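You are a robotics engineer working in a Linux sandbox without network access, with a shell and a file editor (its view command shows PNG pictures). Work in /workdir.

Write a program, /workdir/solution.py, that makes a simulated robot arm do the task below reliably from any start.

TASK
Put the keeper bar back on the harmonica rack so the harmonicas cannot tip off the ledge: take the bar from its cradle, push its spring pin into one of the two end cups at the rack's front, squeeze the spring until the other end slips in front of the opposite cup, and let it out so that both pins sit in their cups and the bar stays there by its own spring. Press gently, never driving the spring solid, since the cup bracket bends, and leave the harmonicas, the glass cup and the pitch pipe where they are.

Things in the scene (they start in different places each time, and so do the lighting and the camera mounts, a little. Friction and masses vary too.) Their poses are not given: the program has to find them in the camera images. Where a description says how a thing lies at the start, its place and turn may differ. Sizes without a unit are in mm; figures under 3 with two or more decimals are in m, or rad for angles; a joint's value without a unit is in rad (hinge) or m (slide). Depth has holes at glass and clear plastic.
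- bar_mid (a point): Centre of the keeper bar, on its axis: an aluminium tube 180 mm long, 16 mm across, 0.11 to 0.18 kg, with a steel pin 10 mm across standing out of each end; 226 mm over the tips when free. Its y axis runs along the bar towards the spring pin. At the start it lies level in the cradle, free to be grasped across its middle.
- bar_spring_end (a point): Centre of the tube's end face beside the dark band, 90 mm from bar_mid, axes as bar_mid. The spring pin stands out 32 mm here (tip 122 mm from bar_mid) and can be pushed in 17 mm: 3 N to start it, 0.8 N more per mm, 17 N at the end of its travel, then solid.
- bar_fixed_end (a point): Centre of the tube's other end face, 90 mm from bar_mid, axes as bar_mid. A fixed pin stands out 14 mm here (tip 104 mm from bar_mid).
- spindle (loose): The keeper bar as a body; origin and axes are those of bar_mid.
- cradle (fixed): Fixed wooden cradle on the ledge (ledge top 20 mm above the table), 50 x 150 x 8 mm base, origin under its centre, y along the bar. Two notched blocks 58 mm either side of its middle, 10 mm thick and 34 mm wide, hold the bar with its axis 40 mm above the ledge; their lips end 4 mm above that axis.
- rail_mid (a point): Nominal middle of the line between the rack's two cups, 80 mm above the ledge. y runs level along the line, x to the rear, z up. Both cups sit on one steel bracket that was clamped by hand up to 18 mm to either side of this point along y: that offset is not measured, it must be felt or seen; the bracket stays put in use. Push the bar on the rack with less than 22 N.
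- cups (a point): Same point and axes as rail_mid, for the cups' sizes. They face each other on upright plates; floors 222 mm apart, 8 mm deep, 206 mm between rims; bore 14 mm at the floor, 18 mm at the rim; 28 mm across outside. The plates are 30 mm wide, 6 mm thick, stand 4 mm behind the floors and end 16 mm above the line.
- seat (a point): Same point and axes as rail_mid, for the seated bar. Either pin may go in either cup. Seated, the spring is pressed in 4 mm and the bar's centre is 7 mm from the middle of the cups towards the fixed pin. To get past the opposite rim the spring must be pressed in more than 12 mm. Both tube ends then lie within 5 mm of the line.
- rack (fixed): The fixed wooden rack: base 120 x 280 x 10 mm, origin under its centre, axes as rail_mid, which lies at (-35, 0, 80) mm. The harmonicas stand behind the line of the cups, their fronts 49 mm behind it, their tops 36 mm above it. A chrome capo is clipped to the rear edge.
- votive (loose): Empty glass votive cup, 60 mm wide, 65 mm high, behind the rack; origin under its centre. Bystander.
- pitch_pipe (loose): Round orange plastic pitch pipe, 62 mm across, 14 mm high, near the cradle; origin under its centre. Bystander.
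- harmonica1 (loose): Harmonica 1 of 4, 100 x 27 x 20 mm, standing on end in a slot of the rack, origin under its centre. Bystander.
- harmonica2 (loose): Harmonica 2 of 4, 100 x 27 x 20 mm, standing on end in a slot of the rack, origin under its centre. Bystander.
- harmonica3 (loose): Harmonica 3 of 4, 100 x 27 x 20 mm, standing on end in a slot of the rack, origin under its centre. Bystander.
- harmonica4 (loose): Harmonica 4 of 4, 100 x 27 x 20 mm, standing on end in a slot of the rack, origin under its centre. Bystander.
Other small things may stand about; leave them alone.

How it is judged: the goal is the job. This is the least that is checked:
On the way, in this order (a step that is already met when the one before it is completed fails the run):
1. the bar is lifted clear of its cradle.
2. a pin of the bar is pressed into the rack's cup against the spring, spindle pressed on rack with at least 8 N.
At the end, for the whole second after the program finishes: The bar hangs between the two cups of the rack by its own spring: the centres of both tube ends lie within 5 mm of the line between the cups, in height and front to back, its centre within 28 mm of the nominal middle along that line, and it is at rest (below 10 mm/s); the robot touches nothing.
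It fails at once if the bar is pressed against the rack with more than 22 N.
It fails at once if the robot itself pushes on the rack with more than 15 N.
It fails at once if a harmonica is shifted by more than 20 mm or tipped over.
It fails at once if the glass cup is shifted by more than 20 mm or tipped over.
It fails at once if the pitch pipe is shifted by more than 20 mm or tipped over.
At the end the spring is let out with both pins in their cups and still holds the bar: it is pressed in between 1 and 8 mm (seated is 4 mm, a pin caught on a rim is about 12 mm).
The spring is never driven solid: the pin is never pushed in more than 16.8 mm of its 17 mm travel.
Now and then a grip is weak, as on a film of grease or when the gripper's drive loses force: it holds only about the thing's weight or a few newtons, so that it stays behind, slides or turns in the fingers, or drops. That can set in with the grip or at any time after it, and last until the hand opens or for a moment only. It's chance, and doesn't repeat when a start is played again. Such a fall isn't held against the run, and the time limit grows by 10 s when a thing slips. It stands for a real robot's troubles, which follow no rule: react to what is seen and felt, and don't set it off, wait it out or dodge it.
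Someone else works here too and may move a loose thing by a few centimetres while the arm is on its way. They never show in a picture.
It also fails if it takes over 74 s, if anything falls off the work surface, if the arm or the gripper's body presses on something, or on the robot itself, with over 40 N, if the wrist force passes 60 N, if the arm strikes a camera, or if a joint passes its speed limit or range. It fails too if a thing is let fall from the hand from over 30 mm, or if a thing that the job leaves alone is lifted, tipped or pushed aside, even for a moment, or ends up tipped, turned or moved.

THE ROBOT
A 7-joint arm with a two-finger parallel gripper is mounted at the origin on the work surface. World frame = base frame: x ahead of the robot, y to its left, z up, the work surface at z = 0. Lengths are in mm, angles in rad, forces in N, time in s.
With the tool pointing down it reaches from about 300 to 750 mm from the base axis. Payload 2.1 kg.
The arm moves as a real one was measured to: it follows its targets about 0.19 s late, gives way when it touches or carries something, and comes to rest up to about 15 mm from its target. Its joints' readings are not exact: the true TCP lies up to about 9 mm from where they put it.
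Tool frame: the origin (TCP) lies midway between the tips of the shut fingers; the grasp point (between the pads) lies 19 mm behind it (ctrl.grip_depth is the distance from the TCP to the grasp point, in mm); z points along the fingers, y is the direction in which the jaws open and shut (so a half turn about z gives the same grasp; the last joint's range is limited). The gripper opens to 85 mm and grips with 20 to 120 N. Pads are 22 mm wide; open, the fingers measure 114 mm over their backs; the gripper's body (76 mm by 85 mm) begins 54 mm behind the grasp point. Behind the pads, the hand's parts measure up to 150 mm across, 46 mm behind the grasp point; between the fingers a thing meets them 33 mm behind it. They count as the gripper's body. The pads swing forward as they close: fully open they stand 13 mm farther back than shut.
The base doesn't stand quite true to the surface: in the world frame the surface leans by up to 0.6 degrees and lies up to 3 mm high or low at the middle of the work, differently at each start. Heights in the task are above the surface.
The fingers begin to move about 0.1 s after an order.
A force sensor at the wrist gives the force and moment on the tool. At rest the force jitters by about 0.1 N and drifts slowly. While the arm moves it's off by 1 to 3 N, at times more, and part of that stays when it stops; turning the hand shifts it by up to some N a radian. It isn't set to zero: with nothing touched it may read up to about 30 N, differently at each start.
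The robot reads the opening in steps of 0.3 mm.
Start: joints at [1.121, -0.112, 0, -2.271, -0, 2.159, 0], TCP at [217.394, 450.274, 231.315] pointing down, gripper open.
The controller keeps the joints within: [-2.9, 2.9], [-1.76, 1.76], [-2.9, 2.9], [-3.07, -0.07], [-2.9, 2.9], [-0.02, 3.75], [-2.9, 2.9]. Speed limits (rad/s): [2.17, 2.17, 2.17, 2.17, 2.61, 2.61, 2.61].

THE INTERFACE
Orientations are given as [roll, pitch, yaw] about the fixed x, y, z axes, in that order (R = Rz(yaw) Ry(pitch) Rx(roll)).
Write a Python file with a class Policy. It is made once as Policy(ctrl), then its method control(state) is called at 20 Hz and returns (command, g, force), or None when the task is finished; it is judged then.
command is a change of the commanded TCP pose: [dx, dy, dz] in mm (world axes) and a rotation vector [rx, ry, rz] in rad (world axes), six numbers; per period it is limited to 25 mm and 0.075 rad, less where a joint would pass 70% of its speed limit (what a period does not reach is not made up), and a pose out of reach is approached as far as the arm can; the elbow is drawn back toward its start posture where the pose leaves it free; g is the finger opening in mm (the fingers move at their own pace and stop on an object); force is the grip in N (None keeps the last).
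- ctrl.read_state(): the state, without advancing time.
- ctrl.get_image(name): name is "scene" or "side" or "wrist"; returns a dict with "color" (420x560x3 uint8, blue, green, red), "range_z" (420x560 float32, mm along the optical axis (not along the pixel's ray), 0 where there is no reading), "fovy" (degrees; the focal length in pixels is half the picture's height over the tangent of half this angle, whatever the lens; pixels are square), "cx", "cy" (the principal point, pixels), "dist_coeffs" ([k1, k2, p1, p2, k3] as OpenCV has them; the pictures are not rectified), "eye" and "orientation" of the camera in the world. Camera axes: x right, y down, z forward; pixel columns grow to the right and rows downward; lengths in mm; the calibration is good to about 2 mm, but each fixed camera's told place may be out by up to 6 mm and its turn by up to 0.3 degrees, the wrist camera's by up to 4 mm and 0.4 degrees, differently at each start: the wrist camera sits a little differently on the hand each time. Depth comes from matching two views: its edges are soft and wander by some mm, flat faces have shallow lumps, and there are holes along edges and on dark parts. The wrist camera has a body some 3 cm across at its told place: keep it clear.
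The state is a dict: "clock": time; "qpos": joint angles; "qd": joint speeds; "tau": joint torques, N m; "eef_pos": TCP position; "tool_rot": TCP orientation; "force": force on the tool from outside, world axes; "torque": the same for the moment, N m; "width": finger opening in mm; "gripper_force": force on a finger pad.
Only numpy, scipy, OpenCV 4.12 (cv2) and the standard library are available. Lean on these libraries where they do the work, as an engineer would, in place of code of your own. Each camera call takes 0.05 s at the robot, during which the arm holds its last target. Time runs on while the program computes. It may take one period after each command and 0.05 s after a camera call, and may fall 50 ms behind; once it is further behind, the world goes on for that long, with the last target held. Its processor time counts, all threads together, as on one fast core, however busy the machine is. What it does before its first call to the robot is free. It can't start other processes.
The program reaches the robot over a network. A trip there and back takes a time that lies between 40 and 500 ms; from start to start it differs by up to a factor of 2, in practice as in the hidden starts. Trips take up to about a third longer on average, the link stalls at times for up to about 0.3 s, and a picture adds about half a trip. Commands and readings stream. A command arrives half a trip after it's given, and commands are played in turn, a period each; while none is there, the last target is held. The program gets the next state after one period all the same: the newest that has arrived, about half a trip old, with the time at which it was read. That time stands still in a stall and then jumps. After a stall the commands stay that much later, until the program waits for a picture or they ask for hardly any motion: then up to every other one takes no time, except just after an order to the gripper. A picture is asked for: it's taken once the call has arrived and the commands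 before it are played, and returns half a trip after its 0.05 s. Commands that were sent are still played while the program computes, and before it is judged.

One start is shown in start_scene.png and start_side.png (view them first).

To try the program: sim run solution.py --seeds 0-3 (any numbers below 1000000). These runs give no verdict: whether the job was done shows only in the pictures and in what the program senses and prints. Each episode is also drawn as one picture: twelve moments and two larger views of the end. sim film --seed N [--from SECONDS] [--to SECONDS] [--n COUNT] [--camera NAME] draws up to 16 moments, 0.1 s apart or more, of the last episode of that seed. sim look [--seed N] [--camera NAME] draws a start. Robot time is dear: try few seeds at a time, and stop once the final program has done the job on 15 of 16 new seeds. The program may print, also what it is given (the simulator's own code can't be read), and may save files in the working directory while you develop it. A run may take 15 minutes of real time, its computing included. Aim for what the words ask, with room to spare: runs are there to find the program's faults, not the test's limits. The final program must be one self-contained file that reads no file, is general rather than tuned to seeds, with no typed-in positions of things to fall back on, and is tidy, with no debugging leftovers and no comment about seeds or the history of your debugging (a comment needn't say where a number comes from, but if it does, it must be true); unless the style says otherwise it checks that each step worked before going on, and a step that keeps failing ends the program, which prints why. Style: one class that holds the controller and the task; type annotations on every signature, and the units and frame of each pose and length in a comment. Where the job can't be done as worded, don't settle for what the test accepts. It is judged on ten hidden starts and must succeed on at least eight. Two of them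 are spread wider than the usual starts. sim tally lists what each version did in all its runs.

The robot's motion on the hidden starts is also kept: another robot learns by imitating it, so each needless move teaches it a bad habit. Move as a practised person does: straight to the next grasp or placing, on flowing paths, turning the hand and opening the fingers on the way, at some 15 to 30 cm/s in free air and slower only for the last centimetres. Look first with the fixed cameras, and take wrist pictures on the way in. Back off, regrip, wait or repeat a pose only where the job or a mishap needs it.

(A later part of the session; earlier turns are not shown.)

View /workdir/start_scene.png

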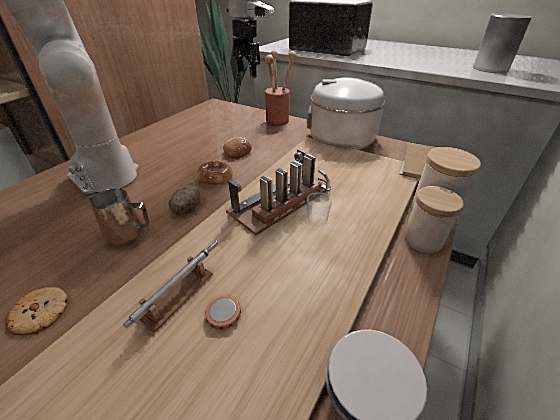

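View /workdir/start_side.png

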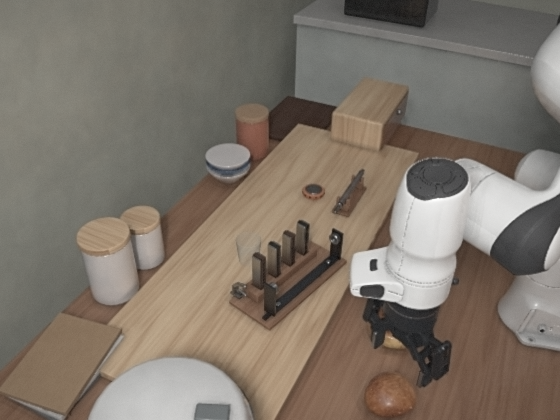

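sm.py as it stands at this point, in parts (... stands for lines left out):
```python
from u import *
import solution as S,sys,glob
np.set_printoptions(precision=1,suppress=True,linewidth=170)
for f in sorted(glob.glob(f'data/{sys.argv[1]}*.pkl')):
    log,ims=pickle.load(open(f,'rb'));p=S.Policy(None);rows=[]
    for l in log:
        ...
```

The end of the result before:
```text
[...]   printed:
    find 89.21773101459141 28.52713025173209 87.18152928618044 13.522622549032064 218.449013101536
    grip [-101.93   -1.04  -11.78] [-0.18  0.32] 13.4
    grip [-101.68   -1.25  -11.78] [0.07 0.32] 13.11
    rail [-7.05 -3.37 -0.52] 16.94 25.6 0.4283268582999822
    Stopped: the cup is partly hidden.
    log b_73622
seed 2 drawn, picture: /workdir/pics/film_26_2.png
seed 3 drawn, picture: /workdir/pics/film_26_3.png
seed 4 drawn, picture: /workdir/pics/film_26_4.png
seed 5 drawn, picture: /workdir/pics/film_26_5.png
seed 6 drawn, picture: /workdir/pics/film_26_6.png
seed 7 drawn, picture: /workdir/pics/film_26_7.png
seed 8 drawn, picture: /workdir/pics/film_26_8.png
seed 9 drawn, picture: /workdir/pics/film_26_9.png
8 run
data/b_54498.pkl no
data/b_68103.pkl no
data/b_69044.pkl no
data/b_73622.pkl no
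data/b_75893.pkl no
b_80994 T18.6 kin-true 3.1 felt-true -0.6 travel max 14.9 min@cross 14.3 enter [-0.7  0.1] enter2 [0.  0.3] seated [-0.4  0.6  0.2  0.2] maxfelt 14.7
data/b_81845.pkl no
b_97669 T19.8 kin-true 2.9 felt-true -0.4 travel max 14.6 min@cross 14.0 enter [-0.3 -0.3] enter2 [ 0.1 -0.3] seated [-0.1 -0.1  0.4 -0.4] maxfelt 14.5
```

```bash
cd /workdir; cat > t4.py <<'E'
from u import *
import solution as S,sys,glob
Is=[];Ps=[]
for f in sorted(glob.glob('data/b_*.pkl')):
    log,ims=pickle.load(open(f,'rb'));p=S.Policy(None);rows=[]
    for l in log:
        p.state=l['st'];p.rail,p.tip,p.axis=l['rail'],l['tip'],l['axis']
        if 'press' in l['ch']: rows.append((p.travel(p.tool_frame()),(-(l['st']['force']-l['tare'])@p.tool_frame()[:3,:3]@p.axis-3)/.8))
    print(f,[(round(float(a),1),round(float(b),1)) for a,b in rows if a>-3][:14])
    w=[x for x in ims if x[0]=='wrist']
    c=[x for x in w if x[3]['by']=='carry_to_rack'] or [w[1]]
    im=c[0][2];h=cloud(im)[0][...,2];hh=cv2.applyColorMap(np.clip(h*(1.4 if len(w)>2 else 3),0,255).astype(np.uint8),cv2.COLORMAP_TURBO)*(im['range_z']>0)[...,None]
    sl=np.s_[:160,200:360] if len(w)>2 else np.s_[240:400,180:340]
    Is.append(cv2.resize(np.vstack([im['color'][sl],hh[sl]]),None,fx=2.5,fy=2.5,interpolation=0))
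cv2.imwrite('m.png',np.vstack([np.hstack(Is[:4]),np.hstack(Is[4:])]))
E
python3 t4.py
```

View /workdir/m.png

```text
data/b_54498.pkl [(-1.0, -3.5), (-2.8, -4.2), (-2.7, -4.1), (-2.7, -3.8), (-2.6, -4.2), (-2.7, -4.2), (-3.0, -4.3), (-2.0, -4.0), (-0.6, -3.7), (1.5, -3.3)]
data/b_68103.pkl [(-2.2, -2.8), (-0.5, -2.6), (2.1, -2.3)]
data/b_69044.pkl []
data/b_73622.pkl []
data/b_75893.pkl [(2.2, -4.1), (-2.9, -3.9), (-1.2, -3.1), (1.1, -2.9)]
data/b_80994.pkl [(-2.3, -3.6), (-1.1, -3.7), (0.8, -2.6), (3.6, 0.9), (6.2, 3.2), (7.4, 4.7), (8.3, 5.4), (9.3, 6.2), (10.3, 7.2), (11.2, 8.6), (12.2, 8.9), (13.1, 9.9), (13.7, 10.6), (14.2, 11.1)]
data/b_81845.pkl [(-2.0, -3.1), (-0.5, -2.1)]
data/b_97669.pkl [(-3.0, -3.8), (-1.7, -2.4), (0.5, -2.5), (3.6, 1.4), (6.5, 3.4), (7.8, 5.0), (8.9, 6.0), (9.5, 7.1), (10.1, 8.0), (10.9, 8.3), (11.9, 9.3), (12.8, 10.1), (13.5, 10.2), (13.9, 10.9)]
```

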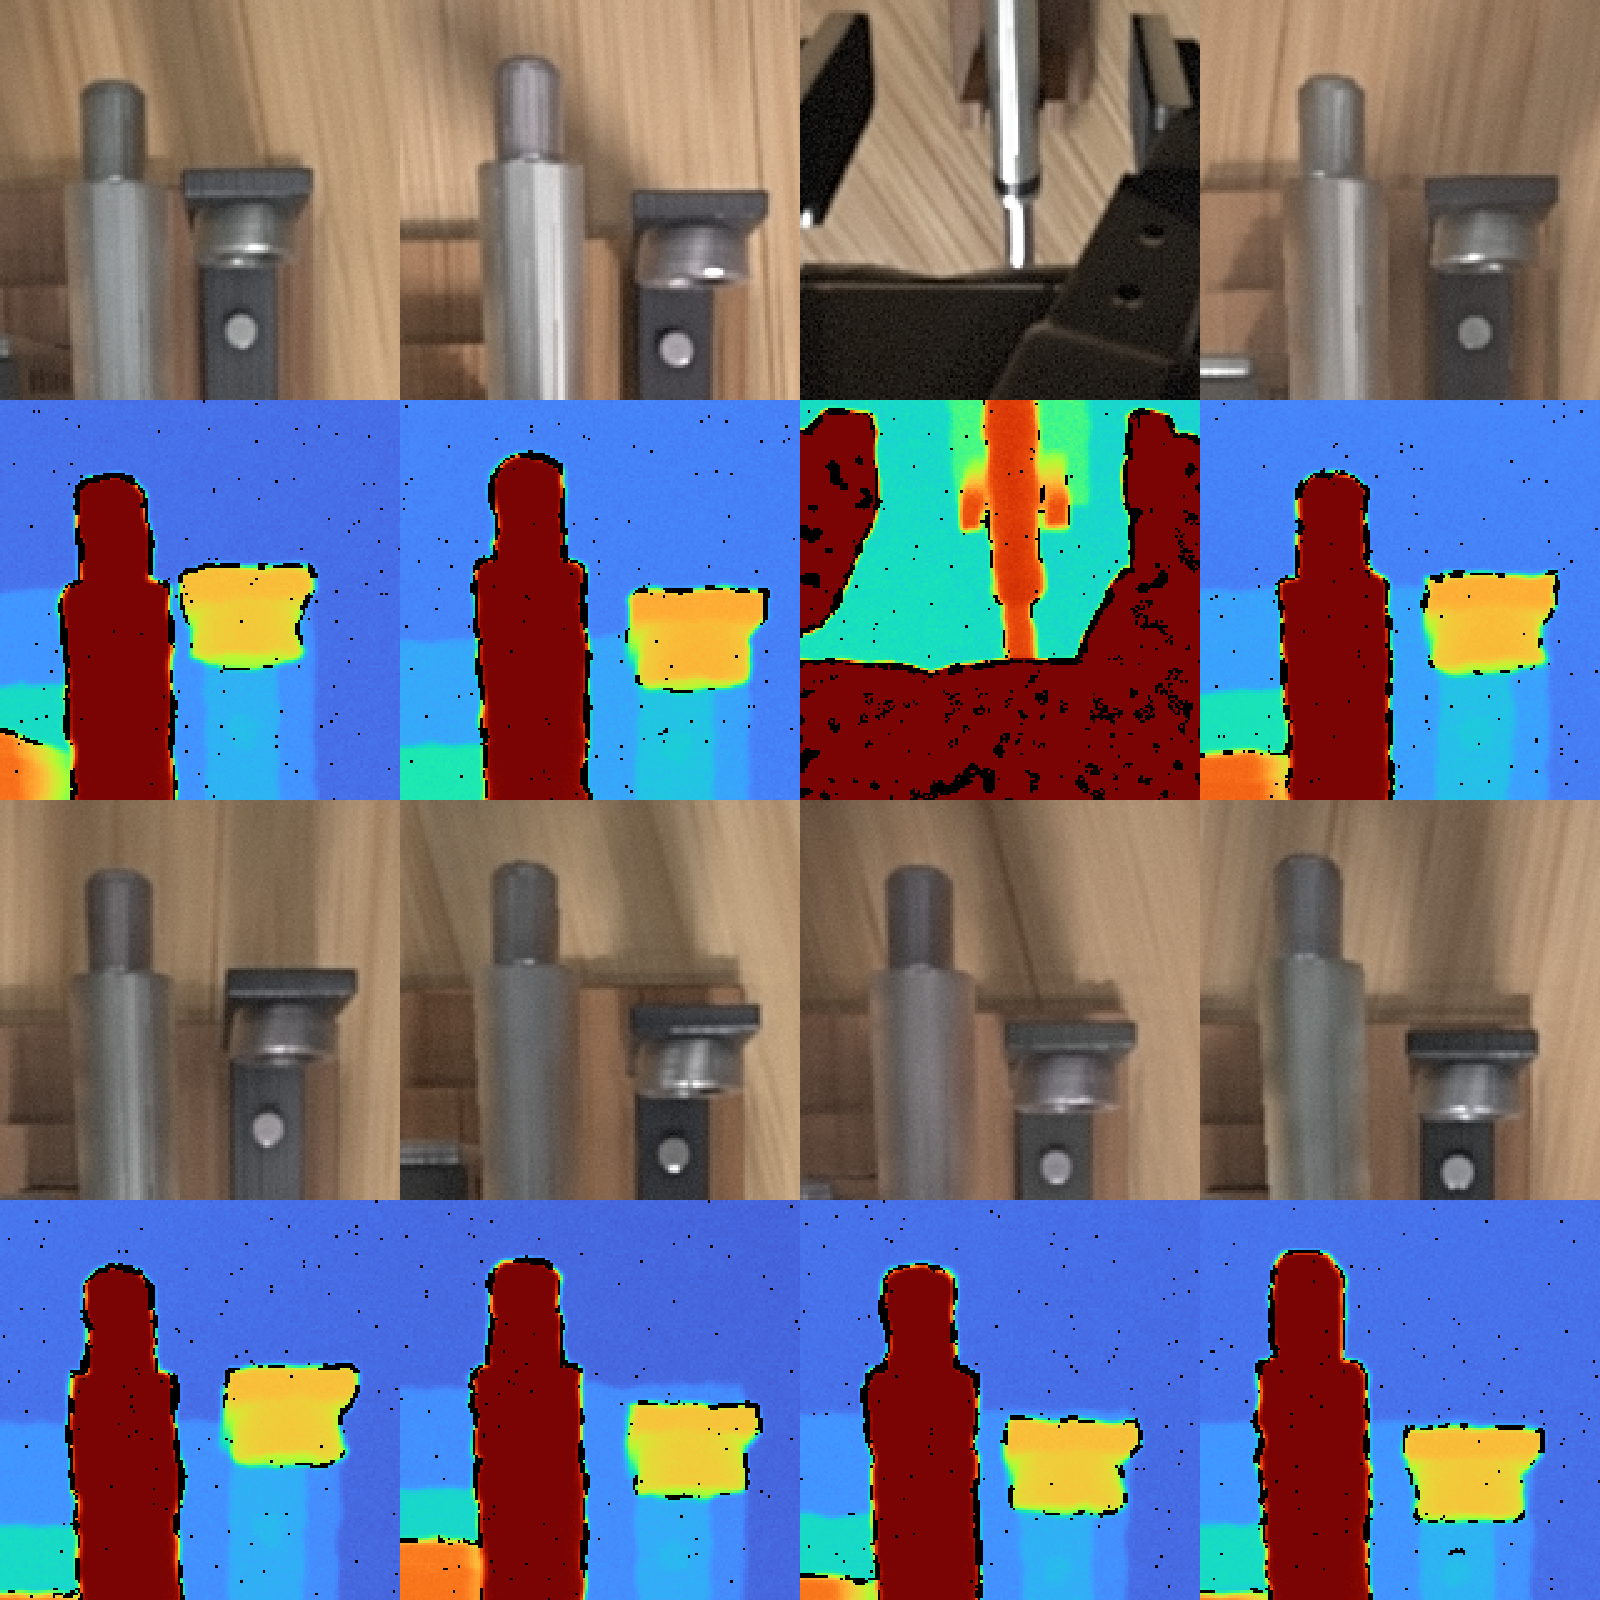

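```bash
cd /workdir; cat > t3.py <<'E'
from u import *
import solution as S,glob
class C:
    def __init__(s,d):s.d=d
    def get_image(s,n):return s.d[n]
o=[]
for f in sorted(glob.glob('data/c*.pkl')):
    d=pickle.load(open(f,'rb'));p=S.Policy(C(d));p.state=d['st'];v=p.look('wrist')
    x,y,z=p.apply(np.linalg.inv(p.tool_frame()),v['points'][(v['depth']>0)&(v['depth']<175)]).T
    m=(abs(x)<8)&(abs(abs(y)-42.5)<8)&(z>-40)
    o.append([np.percentile(z[m&(y*s>0)],98) for s in(1,-1)]+[np.percentile(z[m],98)])
print(np.round(o,1).T,np.mean(o,0))
Is=[]
for f in glob.glob('data/[ab]_*.pkl'):
    log,ims=pickle.load(open(f,'rb'))
    for n,c,im,x in ims:
        if x['by'] in('swing_and_let_out','let_go'):
            I=cv2.resize(im['color'][:110,195:305],None,fx=4,fy=4,interpolation=cv2.INTER_CUBIC)
            a=np.linspace(0,6.28,40)
            for r,xx in((14,-103),(9,-103)):
                for uv in proj(im,p.apply(x['rail'],np.c_[a*0+xx,r*np.cos(a),r*np.sin(a)])): cv2.circle(I,tuple(((uv-[195,0]+.5)*4).astype(int)),1,(0,255,0),-1)
            Is.append(I)
cv2.imwrite('m.png',np.vstack([np.hstack(Is[::2]),np.hstack(Is[1::2])]))
E
python3 t3.py
```

View /workdir/m.png

```text
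[[-10.4 -12.9 -11.4 -11.6  -9.5 -12.7 -11.8  -9.1 -15.2 -11.3 -11.7 -13.3
   -8.1  -6.5 -11.5 -11.2]
 [ -5.3  -1.1  -4.1   3.4  -5.3  -4.8  -2.1  -3.9  -0.1  -6.4 -10.7  -8.6
   -2.   -5.6  -1.2  -7.7]
 [ -8.7  -7.6 -10.8  -8.2  -8.1 -10.8  -8.7  -7.6 -12.1 -10.  -11.4 -12.
   -7.1  -6.   -6.6 -10.5]] [-11.1388     -4.0962095  -9.142266 ]
```

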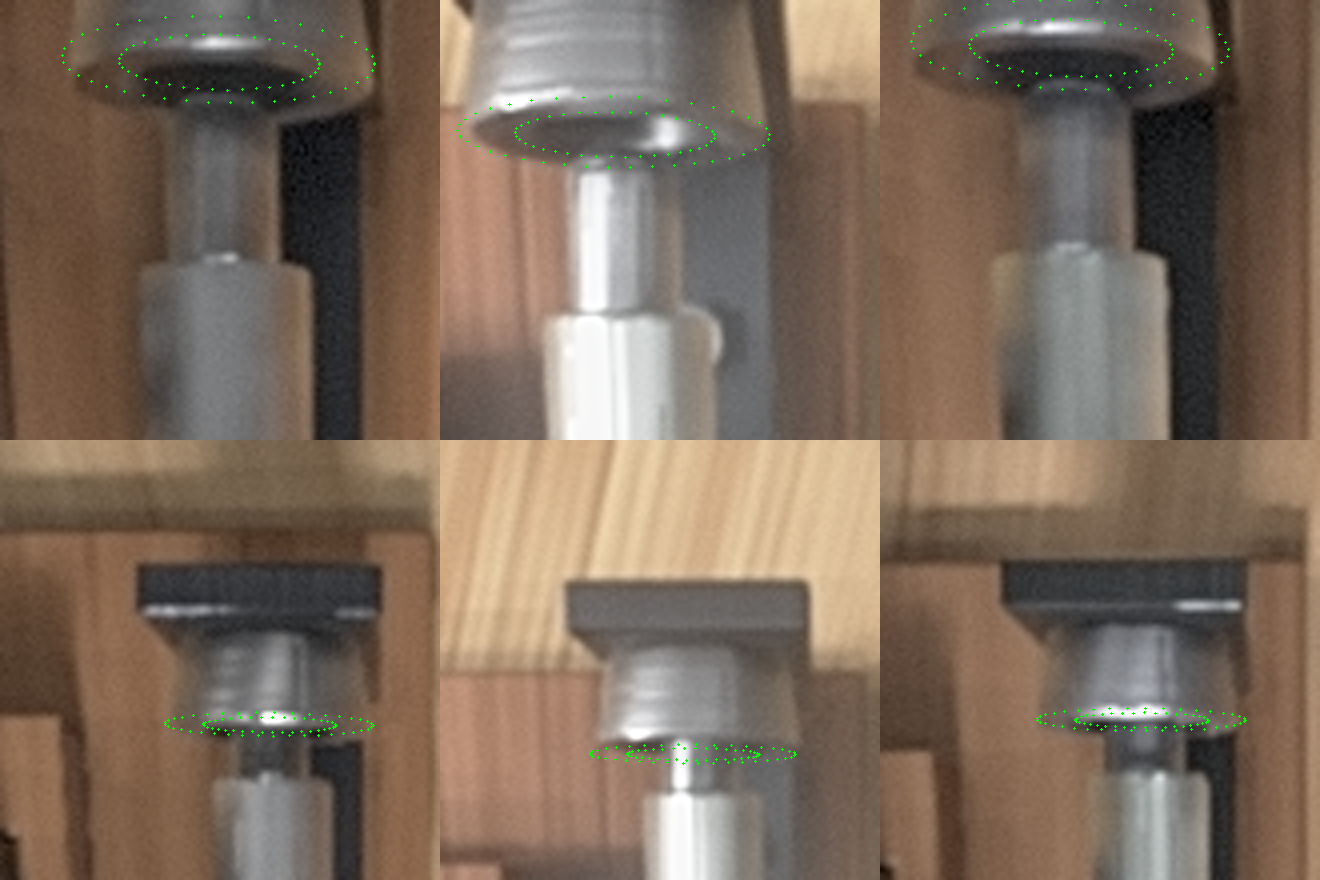

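```bash
cd /workdir; python3 - <<'E'
s=open('solution.py').read()
def R(a,b):
    global s
    assert a in s,a
    s=s.replace(a,b)
def B(a,b,new):
    global s
    i=s.index(a);j=s.index(b,i) if b else len(s);s=s[:i]+new+s[j:]

B("# The way the job is done","# The arm: mod",'''# The way the job is done (mm, rad, N).
SQUEEZE = 14.3          # spring travel for the swing: over 12 clears the rim, 17 is solid
TILT = np.radians(8.0)  # keeps the fixed end above its cup while the spring pin goes in
RESTING_TILT = np.radians(5.6)  # spring pin in its cup, fixed pin lying on top of the other
GRIP_FROM_TIP = 102.0   # near the bar's middle, with the fixed tip still inside the wrist picture
GRIP_DEPTH = 13.0       # bar axis behind the TCP
GRIP_FORCE = 80.0
OPEN_WIDE = 50.0
OPEN_NARROW = 28.0      # keeps the finger links clear of the harmonicas
OPEN_LOOSE = 22.0       # frees the bar but keeps it from rolling away
LOOK_HEIGHT = 115.0     # TCP above the grasp when a bar is to be seen whole
CARRY_Z = 162.0         # world height of the TCP that takes hand and bar over the rack
SPEED = 240.0           # mm/s, sets the time of a free move
TURN_RATE = 0.6         # rad/s, mean over a free turn
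NUDGES = [(0, 4), (4, -4), (-8, 0), (4, -4), (0, 4)]    # steps in rail y and z round a missed bore
MISHAPS = 6             # the job is given up at this many

DROPPED = "the bar is no longer in the fingers"
SLIPPED = "the bar slipped in the fingers"
BUMPED = "the hand or the bar met something"
MISSED = "the spring pin missed its bore"
CAUGHT = "the fixed pin is caught on its rim"
WEDGED = "the bar was left wedged against a rim"
JAMMED = "the spring does not reach its working travel"
NO_BAR = "the bar is nowhere to be seen"
NO_ROOM = "there is no room for the fingers beside the bar"

''')
R("Watch = Callable","Stage = Callable[[], Step]\nWatch = Callable")
B("        self.cradle = np.zeros(6)","    def control",'''        self.cradle = np.eye(4)                 # bar frame of the bar at rest in its cradle, mm, world
        self.bar = np.eye(4)                    # bar frame where the free bar is thought to lie, mm, world
        self.tip = np.zeros(3)                  # fixed tip of the held bar, mm, tool
        self.axis = np.array([1.0, 0.0, 0.0])   # held bar, towards the spring pin, tool
        self.holding = False
        self.in_cradle = True
        self.pressing = 0.0                     # share of the spring's force that the arm leans against
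        self.push_limit = 0.0                   # N, keeps that lean just ahead of the force felt so far
        self.mismatch: deque[float] = deque(maxlen=12)  # felt minus geometric spring travel, mm
        self.nudges = iter(NUDGES)

''')
R("  rail   origin","  bar    origin at the fixed pin's tip, x towards the spring pin.\n  rail   origin")
B("    def job(self)","    # ---------------------------------------------------------------- poses",'''    def job(self) -> Step:
        self.sent = self.tool_frame()
        self.pose = self.to_pose(self.sent)
        self.measure_hand()
        problem = self.survey()
        if problem:
            return problem
        stages = [self.pick_up, self.carry_to_rack, self.lower_to_cup, self.squeeze,
                  self.swing_down, self.let_out, self.let_go]
        first: Stage = self.pick_up
        for mishap in range(1, MISHAPS + 1):
            for stage in stages[stages.index(first):]:
                problem = yield from stage()
                if problem:
                    break
            if problem in (None, NO_BAR, NO_ROOM) or mishap == MISHAPS:
                break
            print(f"{self.state['clock']:.1f} s: {problem}; recovering.")
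            first = yield from self.recover(stage, problem)
        yield from self.ease_off()
        return problem

    def pick_up(self) -> Step:
        """Look at the bar from above, come down on it and grip it."""
        self.opening = OPEN_WIDE
        view = yield from self.seek_bar()
        if view is None:
            return NO_BAR
        if self.in_cradle and abs(self.bar[2, 3] - self.cradle[2, 3]) < 12:
            self.cradle = self.bar
        self.in_cradle = False
        if not self.choose_grip(view):
            return NO_ROOM
        return (yield from self.grasp())

    def seek_bar(self) -> Generator[Command, None, Optional[View]]:
        """Bring the camera over the bar, searching from higher up if it is not where it was expected."""
        places = [self.bar, self.rail @ self.make_frame(np.eye(3), [-FLOOR, 0, -RAIL_HEIGHT]), self.cradle]
        goal = self.over(self.bar, LOOK_HEIGHT)
        for _ in range(7):
            yield from self.go_over(goal)
            view = self.look("wrist")
            bar, whole = self.find_bar(view)
            if bar is not None:
                goal = self.over(bar, LOOK_HEIGHT)
                if whole and abs(goal[5] - self.pose[5]) < 0.5 and np.linalg.norm(goal[:3] - self.pose[:3]) < 70:
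                    self.bar = bar
                    return view
            elif places:
                goal = self.over(places.pop(0), 2.2 * LOOK_HEIGHT)
            else:
                break
        return None

    def grasp(self) -> Step:
        """Come down on the measured bar and close the fingers on it."""
        goal = self.holding_pose(self.bar)
        self.tare = np.mean(self.forces, axis=0)
        problem = yield from self.glide([goal + [0, 0, 30, 0, 0, 0], goal], [0.9, 0.8], 0.7, self.bumped)
        if problem and self.state["eef_pos"][2] > goal[2] + 5:
            return problem
        yield from self.settle(3.0, 0.5)
        return (yield from self.grip()) or self.measure_grip(self.look("wrist"), 8.0)

    def grip(self) -> Step:
        self.opening = 0.0
        for _ in range(25):
            yield self.follow(self.pose)
            if self.state["width"] < 2 * BAR_RADIUS + 2 and self.state["gripper_force"] > 0.7 * GRIP_FORCE:
                break
        self.holding = True
        return self.lost()

    def release(self, opening: float) -> Step:
        """Open the fingers to `opening` (mm) and wait until they are off the bar."""
        self.opening, self.holding = opening, False
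        for _ in range(20):
            yield self.follow(self.pose)
            if self.state["width"] > min(opening, OPEN_NARROW) - 2:
                break
        return None

    def carry_to_rack(self) -> Step:
        """Lift the bar, bring it over the rack and measure the bar and the cups from there."""
        if self.rail[:3, 0] @ self.tool_frame()[:3, 0] < 0:
            self.rail = self.rail @ np.diag([-1.0, -1.0, 1.0, 1.0])
        hover = self.bar_pose([RIM - 7, -38, 55], TILT)     # to one side: the bar must not hide the cup
        hover[:3] += self.rail[:3, 0] * min(0.0, -self.tip[0] - GRIP_FROM_TIP + 5)
        hover[:3] -= self.rail[:3, 0] * max(0.0, -self.tip[0] - GRIP_FROM_TIP - 5)
        problem = yield from self.go_over(hover, self.lost)
        if problem:
            return problem
        view = self.look("wrist")
        return self.measure_grip(view, 3.0) or self.measure_rail(view)

    def lower_to_cup(self) -> Step:
        """Lower the tilted bar until its spring pin stands just before the cup's mouth."""
        self.tare = np.mean(self.forces, axis=0)
        path = [self.bar_pose(tip, TILT) for tip in ([RIM - 7, 0, 24], [RIM - 7, 0, 0], [RIM - 2, 0, 0])]
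        return (yield from self.glide(path, [0.85, 0.75, 0.55], 0.65, self.bumped))

    def squeeze(self) -> Step:
        """Slide the spring pin into its cup and press it in; the force then tells the true travel."""
        yield from self.settle(1.5, 1.5)
        self.tare = np.mean(list(self.forces)[-3:], axis=0)
        self.pressing, self.push_limit = 1.0, 0.0
        self.mismatch.clear()
        problem = yield from self.glide([self.squeezed_pose(SQUEEZE - 1.5, TILT)], [1.6], watch=self.off_spring)
        if problem:
            return problem
        if len(self.mismatch) < 3:
            return SLIPPED
        self.tip = self.tip + self.axis * np.median(self.mismatch)
        return None

    def swing_down(self) -> Step:
        """With the spring held in, pivot about its pin until the fixed pin faces the other cup."""
        tilt = self.tilt()
        path = [self.squeezed_pose(SQUEEZE, tilt), self.squeezed_pose(SQUEEZE, 0.0)]
        problem = yield from self.glide(path, [0.6, 1.4], 0.6, self.off_spring)
        if problem:
            return problem
        yield from self.settle(1.5, 1.2)
        return self.off_spring() or (JAMMED if self.tilt() > 0.025 else None)

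    def let_out(self) -> Step:
        """Let the spring push the fixed pin home."""
        problem = yield from self.glide([self.squeezed_pose(SEATED, 0.0)], [1.0], watch=self.lost)
        if problem:
            return problem
        yield from self.lean(0.0)
        return CAUGHT if self.travel(self.tool_frame()) > SEATED + 4.5 else None

    def let_go(self) -> Step:
        """Open, rise clear, and see that the bar hangs in the cups by itself."""
        yield from self.release(OPEN_NARROW)
        yield from self.glide([self.over(self.rail @ self.make_frame(np.eye(3), [-FLOOR, 0, 0]), 70.0)], [1.0])
        return self.check_seat(self.look("wrist"))

    # ---------------------------------------------------------------- mishaps

    def recover(self, stage: Stage, problem: str) -> Generator[Command, None, Stage]:
        """Get back to a known state after `problem` in `stage`; the result is the stage to go on with."""
        if problem == DROPPED:
            self.holding, self.pressing = False, 0.0
            self.bar = self.tool_frame() @ self.make_frame(self.axes(self.axis, DOWN[2]), self.tip)
            self.bar[2, 3] = self.cradle[2, 3]
            yield from self.release(OPEN_NARROW)
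            return self.pick_up
        if problem == MISSED:
            self.pressing = 0.0
            self.pivot_rail(-FLOOR, next(self.nudges, (0, 0)))
            yield from self.glide([self.bar_pose([RIM - 3, 0, 0], TILT)], [0.7])
            return self.squeeze
        if problem == CAUGHT:
            yield from self.lean(1.0)
            yield from self.glide([self.squeezed_pose(SQUEEZE, 0.0)], [1.0])
            self.pivot_rail(FLOOR, next(self.nudges, (0, 0)))
            return self.swing_down
        if problem == WEDGED:
            return (yield from self.regrip_wedged())
        if stage in (self.squeeze, self.swing_down, self.let_out):
            return (yield from self.regrip_on_rack())
        if stage in (self.pick_up, self.let_go):
            yield from self.release(OPEN_NARROW)
            return self.pick_up
        return (yield from self.put_back()) if problem == SLIPPED else self.carry_to_rack

    def put_back(self) -> Generator[Command, None, Stage]:
        """Lay a badly held bar back in its cradle, to be gripped afresh."""
        goal = self.holding_pose(self.cradle) + [0, 0, 1.5, 0, 0, 0]
        problem = yield from self.go_over(goal + [0, 0, 60, 0, 0, 0], self.dropped)
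        if problem:
            return (yield from self.recover(self.carry_to_rack, problem))
        self.measure_grip(self.look("wrist"), 0.0)
        goal = self.holding_pose(self.cradle) + [0, 0, 1.5, 0, 0, 0]
        self.tare = np.mean(self.forces, axis=0)
        yield from self.glide([goal + [0, 0, 20, 0, 0, 0], goal], [0.9, 0.8], 0.5, lambda: self.bumped(False))
        yield from self.settle(2.0, 0.6)
        yield from self.release(OPEN_WIDE)
        self.bar = self.cradle
        return self.pick_up

    def regrip_on_rack(self) -> Generator[Command, None, Stage]:
        """Renew the grip on a bar that has slid back from its spring, while the rack bears it."""
        for _ in range(10):     # let the hand come to rest: drawing it back would pull the pin out
            self.history.clear()
            yield np.zeros(6), self.opening, GRIP_FORCE
        self.pose, self.twist = self.to_pose(self.tool_frame()), np.zeros(6)
        if self.dropped():
            return (yield from self.recover(self.squeeze, DROPPED))
        self.measure_grip(self.look("wrist"), 0.0)
        felt = max(self.felt_travel(), 0.0)
        self.tip = self.tip + self.axis * (felt - self.travel(self.tool_frame()))
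        fixed_pin, spring_pin = self.apply(np.linalg.inv(self.rail) @ self.tool_frame(),
                                           self.tip + np.outer([5.0, BAR_LENGTH - felt - 5], self.axis))
        if fixed_pin[2] < 15:   # between the cups, where it holds by its own spring
            yield from self.ease_off()
            return self.let_go
        if np.hypot(spring_pin[1], spring_pin[2]) > 7:
            yield from self.ease_off()
            yield from self.glide([self.bar_pose([RIM - 7, 0, 0], max(self.tilt(), TILT))])
            return (yield from self.put_back())
        yield from self.glide([self.squeezed_pose(0.0, self.tilt()), self.bar_pose([FLOOR, 0, -2], RESTING_TILT)],
                              [0.3 + felt / 15, 0.7], 0.3)
        self.pressing = 0.0
        yield from self.settle(1.5, 0.6)
        yield from self.release(OPEN_LOOSE)
        yield from self.settle(1.5, 0.4)
        if (yield from self.grip()) == DROPPED:
            return (yield from self.recover(self.squeeze, DROPPED))
        self.measure_grip(self.look("wrist"), 0.0)
        yield from self.glide([self.bar_pose([FLOOR - 3, 0, 0], TILT)], [0.7])
        return self.squeeze

    def regrip_wedged(self) -> Generator[Command, None, Stage]:
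        """Take hold of a bar that is wedged against a rim and bear its spring again."""
        self.tip, self.axis = np.array([-GRIP_FROM_TIP, self.jaw_middle, -GRIP_DEPTH]), np.array([1.0, 0.0, 0.0])
        if (yield from self.grasp()) in (DROPPED, BUMPED):
            return self.let_go
        self.tip = self.tip + self.axis * (BAR_LENGTH - FLOOR - RIM - self.travel(self.tool_frame()))
        self.push_limit = np.inf
        yield from self.lean(1.0)
        yield from self.glide([self.squeezed_pose(SQUEEZE, self.tilt())], [0.6])
        return self.swing_down

    def pivot_rail(self, about: float, shift: Sequence[float]) -> None:
        """Swing the rail about its point at x = `about` so that the other cup moves by `shift` (mm, rail y and z)."""
        turn = self.axes(np.array([-2 * about, *shift]) * -np.sign(about), np.array([0.0, 0.0, 1.0]))
        self.rail = self.rail @ self.make_frame(turn, [about, 0, 0] - turn[:, 0] * about)

    def lean(self, share: float) -> Step:
        """Change smoothly to leaning against this share of the spring's force."""
        for self.pressing in np.linspace(self.pressing, share, 9)[1:]:
            yield self.follow(self.pose)
        return None

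    def ease_off(self) -> Step:
        """Give way to the spring if the arm is pressing on it."""
        if self.pressing:
            back = self.tool_frame()[:3, :3] @ self.axis * max(self.travel(self.to_frame(self.pose)), 0.0)
            yield from self.glide([self.pose - np.r_[back, 0, 0, 0]], [0.8])
            self.pressing = 0.0
        return None

    # ---------------------------------------------------------------- what is felt

    def dropped(self) -> Optional[str]:
        return DROPPED if self.holding and self.state["width"] < BAR_RADIUS else None

    def lost(self) -> Optional[str]:
        weak = self.holding and self.state["gripper_force"] < 0.3 * GRIP_FORCE
        return self.dropped() or (SLIPPED if weak else None)

    def bumped(self, mind_grip: bool = True) -> Optional[str]:
        hit = min(np.linalg.norm(force - self.tare) for force in list(self.forces)[-2:]) > 6.0
        return BUMPED if hit else self.lost() if mind_grip else None

    def push(self) -> float:
        """Force (N) with which the bar is pressed along its axis."""
        return (self.tare - self.forces[-1]) @ self.tool_frame()[:3, :3] @ self.axis

    def felt_travel(self) -> float:
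        """Spring travel (mm) that the force stands for."""
        return (self.push() - SPRING_PRELOAD) / SPRING_RATE

    def travel(self, tool: Array) -> float:
        """How far (mm) the free spring tip would reach past the cup's floor with the tool at frame `tool`."""
        return self.apply(np.linalg.inv(self.rail) @ tool, self.tip + BAR_LENGTH * self.axis)[0] - FLOOR

    def tilt(self) -> float:
        """Angle (rad) by which the held bar's fixed end is raised against the rail."""
        return -np.arcsin(self.rail[:3, 2] @ self.tool_frame()[:3, :3] @ self.axis)

    def off_spring(self) -> Optional[str]:
        """Compare the force with what the spring should give at this depth."""
        felt, travel = self.felt_travel(), self.travel(self.tool_frame())
        self.push_limit = max(self.push_limit, self.push() + 6.0)
        if felt > 1.5:
            self.mismatch.append(felt - travel)
        if travel < 6.0 and len(self.mismatch) >= 2 and min(self.mismatch[-1], self.mismatch[-2]) > 4.5:
            return MISSED
        if travel > 4.0 and travel - felt > 6.5:
            return SLIPPED
        return JAMMED if felt > 17.5 else self.lost()

''')
B("    def grasp_pose(","    def squeezed_pose",'''    def over(self, bar: Array, height: float) -> Array:
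        """Upright pose `height` (mm) above the usual grasp of a bar at the bar frame `bar` (world)."""
        rotation = self.axes(bar[:3, 0] * [1, 1, 0], np.array([0.0, 0.0, 1.0])) @ DOWN
        return self.to_pose(self.make_frame(rotation, bar[:3, 3] + GRIP_FROM_TIP * bar[:3, 0] + [0, 0, height - GRIP_DEPTH]))

    def holding_pose(self, bar: Array) -> Array:
        """Pose at which the bar, held as `tip` and `axis` say, lies at the bar frame `bar` (world)."""
        return self.to_pose(bar @ np.linalg.inv(self.make_frame(self.axes(self.axis, DOWN[2]), self.tip)))

    def bar_pose(self, spring_tip: Sequence[float], tilt: float) -> Array:
        """Pose that puts the free spring tip at `spring_tip` (mm, rail), the fixed end raised by `tilt` (rad)."""
        turn = Rotation.from_euler("y", tilt).as_matrix()
        return self.holding_pose(self.rail @ self.make_frame(turn, spring_tip - BAR_LENGTH * turn[:, 0]))

''')
R('''    def settle(''','''    def go_over(self, goal: Array, watch: Optional[Watch] = None) -> Step:
        """Move to `goal` (pose, world), rising first and sinking last where the way would be too low."""
        path = [goal]
        if np.linalg.norm(goal[:2] - self.pose[:2]) > 15 or abs(goal[5] - self.pose[5]) > 0.2:
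            if self.pose[2] < CARRY_Z - 15:
                path.insert(0, np.r_[self.pose[:2], CARRY_Z, self.pose[3:]])
            if goal[2] < CARRY_Z - 15:
                path.insert(-1, np.r_[goal[:2], CARRY_Z, goal[3:]])
        return (yield from self.glide(path, overlap=0.65, watch=watch))

    def settle(''')
R("push = self.pressing * (SPRING_PRELOAD * min(travel, 1.0) + SPRING_RATE * travel)","push = self.pressing * min(SPRING_PRELOAD * min(travel, 1.0) + SPRING_RATE * travel, self.push_limit)")
R("self.cradle = self.grasp_pose(middle - along * BAR_LENGTH / 2 + up * (LEDGE_HEIGHT + CRADLE_HEIGHT), along)",
"tip = middle - along * BAR_LENGTH / 2 + up * (LEDGE_HEIGHT + CRADLE_HEIGHT)\n        self.bar = self.cradle = self.make_frame(self.axes(along, up), tip)")
B("    def bar_end(",None,'''    def bar_end(self, points: Array, tube: Array, sign: int) -> tuple[float, float]:
        """Where the tube and the pin end, in mm from the origin of `tube` along `sign` times its x axis."""
        x, y, z = self.apply(np.linalg.inv(tube), points).T
        crest = (abs(y) < 2.5) & (z > 2.5) & (z < 11) & (sign * x > 0) & (sign * x < 200)
        x, z = sign * x[crest], z[crest]
        slices = (x / 2).astype(int)
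        count = np.bincount(slices, minlength=103)
        top = np.bincount(slices, z, minlength=103) / np.maximum(count, 1)
        tube_end, pin_end = (2.0 * np.argmax(low[:-1] & low[1:]) for low in (top < 6.3, count < 2))
        on_bar = np.sort(x[x < pin_end + 2])
        return tube_end, (on_bar[-3] + TIP_UNSEEN if len(on_bar) >= 3 else 0.0)

    def find_bar(self, view: View) -> tuple[Optional[Array], bool]:
        """Bar frame (mm, world) of a bar that lies free in a wrist picture, and whether all of it was seen."""
        eye = view["camera"][:3, 3]
        height = cv2.transform(view["points"], np.linalg.inv(self.ledge_frame(view))[2:3])
        height = cv2.medianBlur(np.nan_to_num(height, nan=0.0), 3)
        span = int(30 * view["focal"] / (eye[2] - LEDGE_HEIGHT - CRADLE_HEIGHT)) | 1
        ridge = cv2.morphologyEx(height, cv2.MORPH_TOPHAT, np.ones((span, span), np.uint8)) > 7
        seen = view["depth"] > HAND_RANGE
        points = view["points"][seen].astype(float)
        crest = view["points"][ridge & seen & (height > -12) & (height < 125)].astype(float)
        x, y, z = self.apply(np.linalg.inv(self.rack), crest).T
        row = (abs(x) < 150) & (y > -28) & (y < 120)    # the harmonicas, the capo and the glass behind them
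        bracket = (abs(y + ROW_BEHIND_RAIL) < 20) & (abs(x) < 145) & ((z < 26) | (abs(x) > 80))
        crest = crest[~row & ~bracket]
        if len(crest) < 200:
            return None, False

        random = np.random.default_rng(0)
        sample = crest[random.choice(len(crest), 600)]
        for _ in range(3):
            inliers = self.longest_ridge(sample, random)
            if inliers.sum() < 30:
                break
            line = cv2.fitLine(np.float32(sample[inliers]), cv2.DIST_L2, 0, 0.01, 0.01).ravel().astype(float)
            sample = sample[~inliers]
            tube = self.fit_tube(points, eye, line[3:] - [0, 0, BAR_RADIUS - 2], line[:3])
            if tube is None:
                continue
            if tube[:3, 0] @ self.tool_frame()[:3, 0] < 0:
                tube = tube @ np.diag([-1.0, -1.0, 1.0, 1.0])
            (tube_ahead, ahead), (tube_behind, behind) = (self.bar_end(points, tube, sign) for sign in (1, -1))
            print("find", tube_ahead, ahead - tube_ahead, tube_behind, behind - tube_behind, ahead + behind)
            if not 70 < ahead + behind < BAR_LENGTH + 12:
                continue
            whole = ahead + behind > BAR_LENGTH - 12
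            if whole and ahead - tube_ahead < behind - tube_behind:
                axis, reach = -tube[:3, 0], ahead
            else:
                axis, reach = tube[:3, 0], behind if whole else (BAR_LENGTH + behind - ahead) / 2
            return self.make_frame(self.axes(axis, np.array([0.0, 0.0, 1.0])), tube[:3, 3] - reach * axis), whole
        return None, False

    @staticmethod
    def longest_ridge(points: Array, random: np.random.Generator) -> Array:
        """Mask of the `points` (mm) that make the longest and fullest straight rod."""
        best, mask = 0, np.zeros(len(points), bool)
        for first, second in points[random.integers(len(points), size=(200, 2))] if len(points) else []:
            length = np.linalg.norm(second - first)
            if 50 < length < BAR_LENGTH and abs(second[2] - first[2]) < 0.6 * length:
                offsets = points - (first + second) / 2
                along = offsets @ (second - first) / length
                inliers = (np.sum(offsets ** 2, axis=1) - along ** 2 < 7.0 ** 2) & (abs(along) < 180)
                score = inliers.sum() * len(np.unique(along[inliers] // 10))
                if score > best:
                    best, mask = score, inliers
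        return mask

    def choose_grip(self, view: View) -> bool:
        """Set `tip`, `axis` and the opening for the grip nearest the bar's middle that leaves the fingers room."""
        x, y, z = self.apply(np.linalg.inv(self.bar), view["points"][view["depth"] > HAND_RANGE]).T
        beside = (abs(y) > BAR_RADIUS + 4) & (abs(y) < 90) & (x > 0) & (x < BAR_LENGTH)
        x, y, z = x[beside], abs(y[beside]), z[beside]
        for offset in (0, -12, 12, -25, 25, -40, 40):
            for opening in (OPEN_WIDE, OPEN_NARROW):
                along = abs(x - GRIP_FROM_TIP - offset)
                under_pads = np.sort(z[(along < 14) & (y < opening / 2 + 13)])
                under_links = np.sort(z[(along < 22) & (y < opening / 2 + 35)])
                depth = min(GRIP_DEPTH, -under_pads[-12:].min(initial=np.inf) + 0.5 if len(under_pads) else GRIP_DEPTH)
                if depth > 5 and np.sum(under_links > 38 - depth) < 12:
                    self.tip = np.array([-GRIP_FROM_TIP - offset, self.jaw_middle, -depth])
                    self.axis, self.opening = np.array([1.0, 0.0, 0.0]), opening
                    return True
        return False

    def measure_grip(self, view: View, allowed: float) -> Optional[str]:
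        """Update where the bar lies in the hand; it has slipped if that is over `allowed` (mm) from before."""
        points = view["points"][view["depth"] < 200].astype(float)
        points = self.apply(self.mount @ np.linalg.inv(view["camera"]), points)
        x, y, z = points.T
        points = points[(x < -18) & (abs(y - self.jaw_middle) < 18) & (abs(z + GRIP_DEPTH) < 15 - 0.9 * x)]
        root = np.array([0.0, self.jaw_middle, self.tip[2] - self.axis[2] * self.tip[0] / self.axis[0]])
        x, y, z = (points - root - [0, 0, -7]).T
        slopes = np.arctan2(z, -x)[(abs(y) < 4) & (x > -60)]
        if len(slopes) < 50:
            return SLIPPED
        axis = np.array([np.cos(np.median(slopes)), 0.0, -np.sin(np.median(slopes))])
        tube = self.fit_tube(points, self.mount[:3, 3], root - 45 * axis, axis)
        if tube is None:
            return SLIPPED
        origin, axis = tube[:3, 3], tube[:3, 0]
        tube_end, reach = self.bar_end(points, tube, -1)
        old_reach = (origin - self.tip) @ axis
        crest = self.apply(np.linalg.inv(self.mount), origin - reach * axis + [0, 0, -5])
        if crest[1] / crest[2] < self.rays["wrist"][4, 280, 1]:     # the tip is beyond the picture's edge
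            reach = tube_end + FIXED_PIN if reach - tube_end > 4 else max(reach, old_reach)
        tip = origin - reach * axis
        moved = np.linalg.norm(tip - self.tip)
        print("grip", tip.round(2), np.degrees(axis[1:]).round(2), round(reach - tube_end, 2), round(moved, 1))
        self.tip, self.axis = tip, axis
        return SLIPPED if moved > allowed else None

    def measure_rail(self, view: View) -> Optional[str]:
        """Update the rail from a wrist picture of the rack and of the cup on the camera's side."""
        ledge = self.ledge_frame(view)
        up = ledge[:3, 2]
        origin = self.rail[:3, 3] + up * (RAIL_HEIGHT - (self.rail[:3, 3] - ledge[:3, 3]) @ up)
        rail = self.make_frame(self.axes(self.rail[:3, 0] - up * (self.rail[:3, 0] @ up), up), origin)

        # Leave out the hand, the held bar and the soft edges round them.
        x, _, z = cv2.split(cv2.transform(view["points"], (self.mount @ np.linalg.inv(view["camera"]))[:3]))
        hand = (z < self.tip[2] + 6) & (x > self.tip[0] - 2)
        clear = (view["depth"] > 0) & (cv2.dilate(hand.astype(np.uint8), np.ones((9, 9), np.uint8)) == 0)
        points = self.apply(np.linalg.inv(rail), view["points"][clear].astype(float))

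        # The rack's long edges give the sharpest height profile when it is taken straight along them.
        rear = np.sign(rail[:3, 1] @ self.rack[:3, 1])
        x, y, z = points.T
        base = points[(abs(x) < 85) & (abs(rear * y - 3) < 45) & (z < 36 - RAIL_HEIGHT)]
        if len(base) < 1500:
            return "the rack is not where it was seen"
        rough = min(np.linspace(-0.12, 0.12, 13), key=lambda slope: self.profile_blur(slope, base))
        slope = minimize_scalar(self.profile_blur, args=(base,), bounds=(rough - 0.02, rough + 0.02),
                                method="bounded", options={"xatol": 2e-4}).x
        turn = self.make_frame(self.axes(np.array([1.0, slope, 0.0]), np.array([0.0, 0.0, 1.0])), np.zeros(3))
        rail, points = rail @ turn, self.apply(np.linalg.inv(turn), points)

        # The top of the plate and of its cup, seen from above.
        x, y, z = points.T
        top = points[(abs(x + (RIM + PLATE_BACK) / 2) < 40) & (abs(y) < 36) & (abs(z - PLATE_TOP + 1) < 4)]
        if len(top) < 150:
            return "the cup is not in sight"
        back, rim = np.percentile(top[:, 0], [0.5, 99.5])
        plate = top[top[:, 0] < back + 7]
        right, left = np.percentile(plate[:, 1], [1.5, 98.5])
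        shift = np.array([(back + rim + RIM + PLATE_BACK) / 2, (left + right) / 2, np.median(plate[:, 2]) - PLATE_TOP])
        print("rail", shift.round(2), round(rim - back, 2), round(left - right, 2), np.degrees(slope))
        self.rail = rail @ self.make_frame(np.eye(3), shift)
        whole = abs(rim - back - (PLATE_BACK - RIM)) < 4 and 24 < left - right < 33
        return None if whole else "the cup is partly hidden"

    @staticmethod
    def profile_blur(slope: float, points: Array) -> float:
        """Scatter (mm^2) of the heights of `points` (mm) about their profile taken along the line y = slope * x."""
        x, y, z = points.T
        across = y - slope * x + 80
        bins = across.astype(int)
        count = np.bincount(bins)
        middles, means = (np.bincount(bins, values)[count > 0] / count[count > 0] for values in (across, z))
        return np.minimum((z - np.interp(across, middles, means)) ** 2, 25.0).mean()

    def check_seat(self, view: View) -> Optional[str]:
        """See whether the free bar lies on the rail with its fixed pin on the cup's floor."""
        to_rail = np.linalg.inv(self.rail)
        points = self.apply(to_rail, view["points"][view["depth"] > HAND_RANGE].astype(float))
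        x, y, z = points.T
        points = points[(x > -RIM + 3) & (x < 60) & (abs(y) < 28) & (abs(z) < 30)]
        tube = None
        if len(points) > 500:
            line = cv2.fitLine(np.float32(points[::5]), cv2.DIST_HUBER, 0, 0.01, 0.01).ravel().astype(float)
            eye = self.apply(to_rail, view["camera"][:3, 3])
            tube = self.fit_tube(points, eye, line[3:] - [0, 0, BAR_RADIUS - 2], line[:3] * np.sign(line[0]))
        if tube is None:
            self.bar = self.rail @ self.make_frame(np.eye(3), [-FLOOR, 0, CRADLE_HEIGHT - RAIL_HEIGHT])
            return "the bar did not stay on the rack"
        tip = self.apply(tube, np.array([-self.bar_end(points, tube, -1)[0] - FIXED_PIN, 0, 0]))
        print("seat", tip.round(1), np.degrees(tube[1:3, 0]).round(2))
        self.bar = self.rail @ self.make_frame(self.axes(tube[:3, 0], np.array([0.0, 0.0, 1.0])), tip)
        if tip[0] < -(FLOOR + RIM) / 2 and np.hypot(tip[1], tip[2]) < 6:
            return None
        return WEDGED if tip[2] < 16 else "the bar lies on top of the cup"
''')
R("SPRING_PIN = 32.0\n","TIP_UNSEEN = 1.0        # the depth picture loses this much of a chamfered tip\n")
R("RAIL_HEIGHT = 80.0","PLATE_TOP = 16.0        # above the rail\nRAIL_HEIGHT = 80.0")
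R("PERIOD = 0.05","HAND_RANGE = 170.0      # mm; in a wrist picture the hand is nearer than this\nPERIOD = 0.05")
R('view["points"][view["depth"] < 175]','view["points"][view["depth"] < HAND_RANGE]')
R('''        hover[:3] += self.rail[:3, 0] * min(0.0, -self.tip[0] - GRIP_FROM_TIP + 5)
        hover[:3] -= self.rail[:3, 0] * max(0.0, -self.tip[0] - GRIP_FROM_TIP - 5)
''','''        hover[:3] += self.rail[:3, 0] * min(0.0, GRIP_FROM_TIP + self.tip[0])   # nor may it leave the picture
''')
open('solution.py','w').write(s)
E
cat > t5.py <<'E'
from u import *
import solution as S,sys,glob,time
np.set_printoptions(precision=2,suppress=True,linewidth=170)
class C:
    def get_image(s,n):return s.im
for f in sorted(glob.glob(f'data/{sys.argv[1]}*.pkl')):
    log,ims=pickle.load(open(f,'rb'));c=C();p=S.Policy(c);print(f)
    for n,t,im,x in ims:
        if n!='wrist':continue
        c.im=im;p.state=[l for l in log if l['st']['clock']>=t][0]['st']
        if x['by'] in('measure_hand','survey'): p.measure_hand();continue
        p.rail,p.rack,p.tip,p.axis=x['rail'],x['rack'],x['tip'],x['axis'];t0=time.process_time();v=p.look('wrist');r=''
        if x['by'] in('pick_up','seek_bar'):
            b,w=p.find_bar(v);r=w
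            if b is not None:p.bar=b;r=(w,p.choose_grip(v),p.tip,p.opening)
        elif x['by'] in('grip','grasp'): p.tip=np.array([-102,p.jaw_middle,-13]);r=p.measure_grip(v,8)
        elif x['by']=='carry_to_rack': r=p.measure_grip(v,3),p.measure_rail(v)
        elif x['by']=='let_go': r=p.check_seat(v)
        else: continue
        print('     ',x['by'],r,round(time.process_time()-t0,3))
E
OMP_NUM_THREADS=1 OPENBLAS_NUM_THREADS=1 python3 t5.py '[ab]_'
```

```text
data/a_69577.pkl
find 92.0 28.80930582234376 90.0 13.862694827754126 224.67200065009789
      pick_up (np.True_, True, array([-77.  ,   2.98, -13.  ]), 50.0) 0.057
grip [-100.71    4.03  -12.88] [-0.77 -0.02] 14.17 1.7
      grip None 0.02
grip [-100.56    3.69  -12.76] [-0.48 -0.1 ] 14.38 1.4
rail [-2.29 -3.36  0.11] 16.98 28.36 -0.24882100777588456
      carry_to_rack (None, None) 0.031
seat [-104.6    1.7    0.4] [-0.89 -0.44]
      let_go the bar was left wedged against a rim 0.019
data/b_54498.pkl
find 98.0 29.93328367797824 82.0 14.084490375364183 224.0177740533424
      pick_up (np.True_, True, array([-90.  ,   1.29, -13.  ]), 50.0) 0.043
grip [-102.89    1.8   -11.26] [-0.26  0.2 ] 13.89 2.0
      grip None 0.021
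grip [-102.82    1.75  -11.14] [-0.29  0.15] 14.61 1.5
rail [-10.01  -9.41  -0.61] 17.38 27.55 0.6997875380087465
      carry_to_rack (None, None) 0.03
data/b_68103.pkl
find 92.0 29.515437993018097 88.0 13.283592282242097 222.79903027526018
      pick_up (np.True_, True, array([-90.  ,  -0.93, -13.  ]), 50.0) 0.042
grip [-105.59   -0.53  -12.6 ] [-0.39  0.18] 13.45 3.6
      grip None 0.023
grip [-105.33   -0.57  -12.58] [-0.35  0.14] 14.14 1.3
rail [-5.8  -4.05 -0.22] 17.86 26.78 -0.04558146589787287
      carry_to_rack (None, None) 0.031
data/b_69044.pkl
find 94.0 22.142638856702092 86.0 12.86325292888506 215.00589178558715
      pick_up (np.True_, True, array([-77.  ,  -0.52, -13.  ]), 50.0) 0.046
data/b_73622.pkl
find 92.0 28.728678004856704 86.0 15.011548153240739 221.74022615809744
      pick_up (np.True_, True, array([-90. ,  -1.1, -13. ]), 50.0) 0.043
grip [-103.47   -0.98  -11.69] [-0.21  0.24] 14.5 2.0
      grip None 0.021
grip [-103.01   -1.31  -11.79] [0.15 0.31] 13.16 1.1
rail [-7.05 -3.37 -0.52] 16.94 25.6 0.4283268582999822
      carry_to_rack (None, None) 0.033
data/b_75893.pkl
find 96.0 28.406692088177294 86.0 14.747231719091161 225.15392380726846
      pick_up (np.True_, True, array([-77.  ,   0.25, -13.  ]), 50.0) 0.049
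grip [-104.25    0.55  -12.07] [-0.16  0.17] 14.22 2.5
      grip None 0.018
grip [-103.85    0.5   -12.35] [-0.08  0.29] 14.79 1.4
rail [-7.43 -1.25 -0.18] 17.4 27.27 0.2449536902265272
      carry_to_rack (None, None) 0.031
data/b_80994.pkl
find 92.0 31.28043752217286 86.0 13.29771866477796 222.57815618695082
      pick_up (np.True_, True, array([-90.  ,  -0.25, -13.  ]), 50.0) 0.045
grip [-104.83   -0.14  -13.7 ] [-0.12  0.44] 13.87 2.9
      grip None 0.018
grip [-104.8    -0.36  -13.18] [0.12 0.18] 14.92 1.4
rail [-4.7  -1.89 -0.44] 16.8 26.4 0.8548578627129135
      carry_to_rack (None, None) 0.033
seat [-99.5   0.3   0.6] [-0.39 -0.21]
      let_go the bar was left wedged against a rim 0.017
data/b_81845.pkl
find 88.0 32.548727542691296 92.0 13.645366461266889 226.19409400395818
      pick_up (np.True_, True, array([-77.  ,   0.58, -13.  ]), 50.0) 0.04
grip [-104.13    0.34  -12.55] [ 0.02 -0.05] 13.96 2.2
      grip None 0.02
grip [-104.02    0.56  -13.22] [-0.05  0.28] 14.81 1.6
rail [-3.61 -6.51 -0.1 ] 17.84 27.67 0.6861107119039361
      carry_to_rack (None, None) 0.029
data/b_97669.pkl
find 94.0 28.279239027438493 88.0 14.445771079822435 224.7250101072609
      pick_up (np.True_, True, array([-90.  ,   1.76, -13.  ]), 50.0) 0.043
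grip [-105.68    1.96  -13.24] [-0.18  0.12] 13.6 3.7
      grip None 0.016
grip [-105.52    1.8   -13.86] [0.1  0.44] 13.3 1.8
rail [ 1.12 -6.1  -0.22] 17.91 28.01 -0.27433369842512095
      carry_to_rack (None, None) 0.028
seat [-97.3   0.7   0.1] [-0.26 -0.3 ]
      let_go the bar was left wedged against a rim 0.017
```

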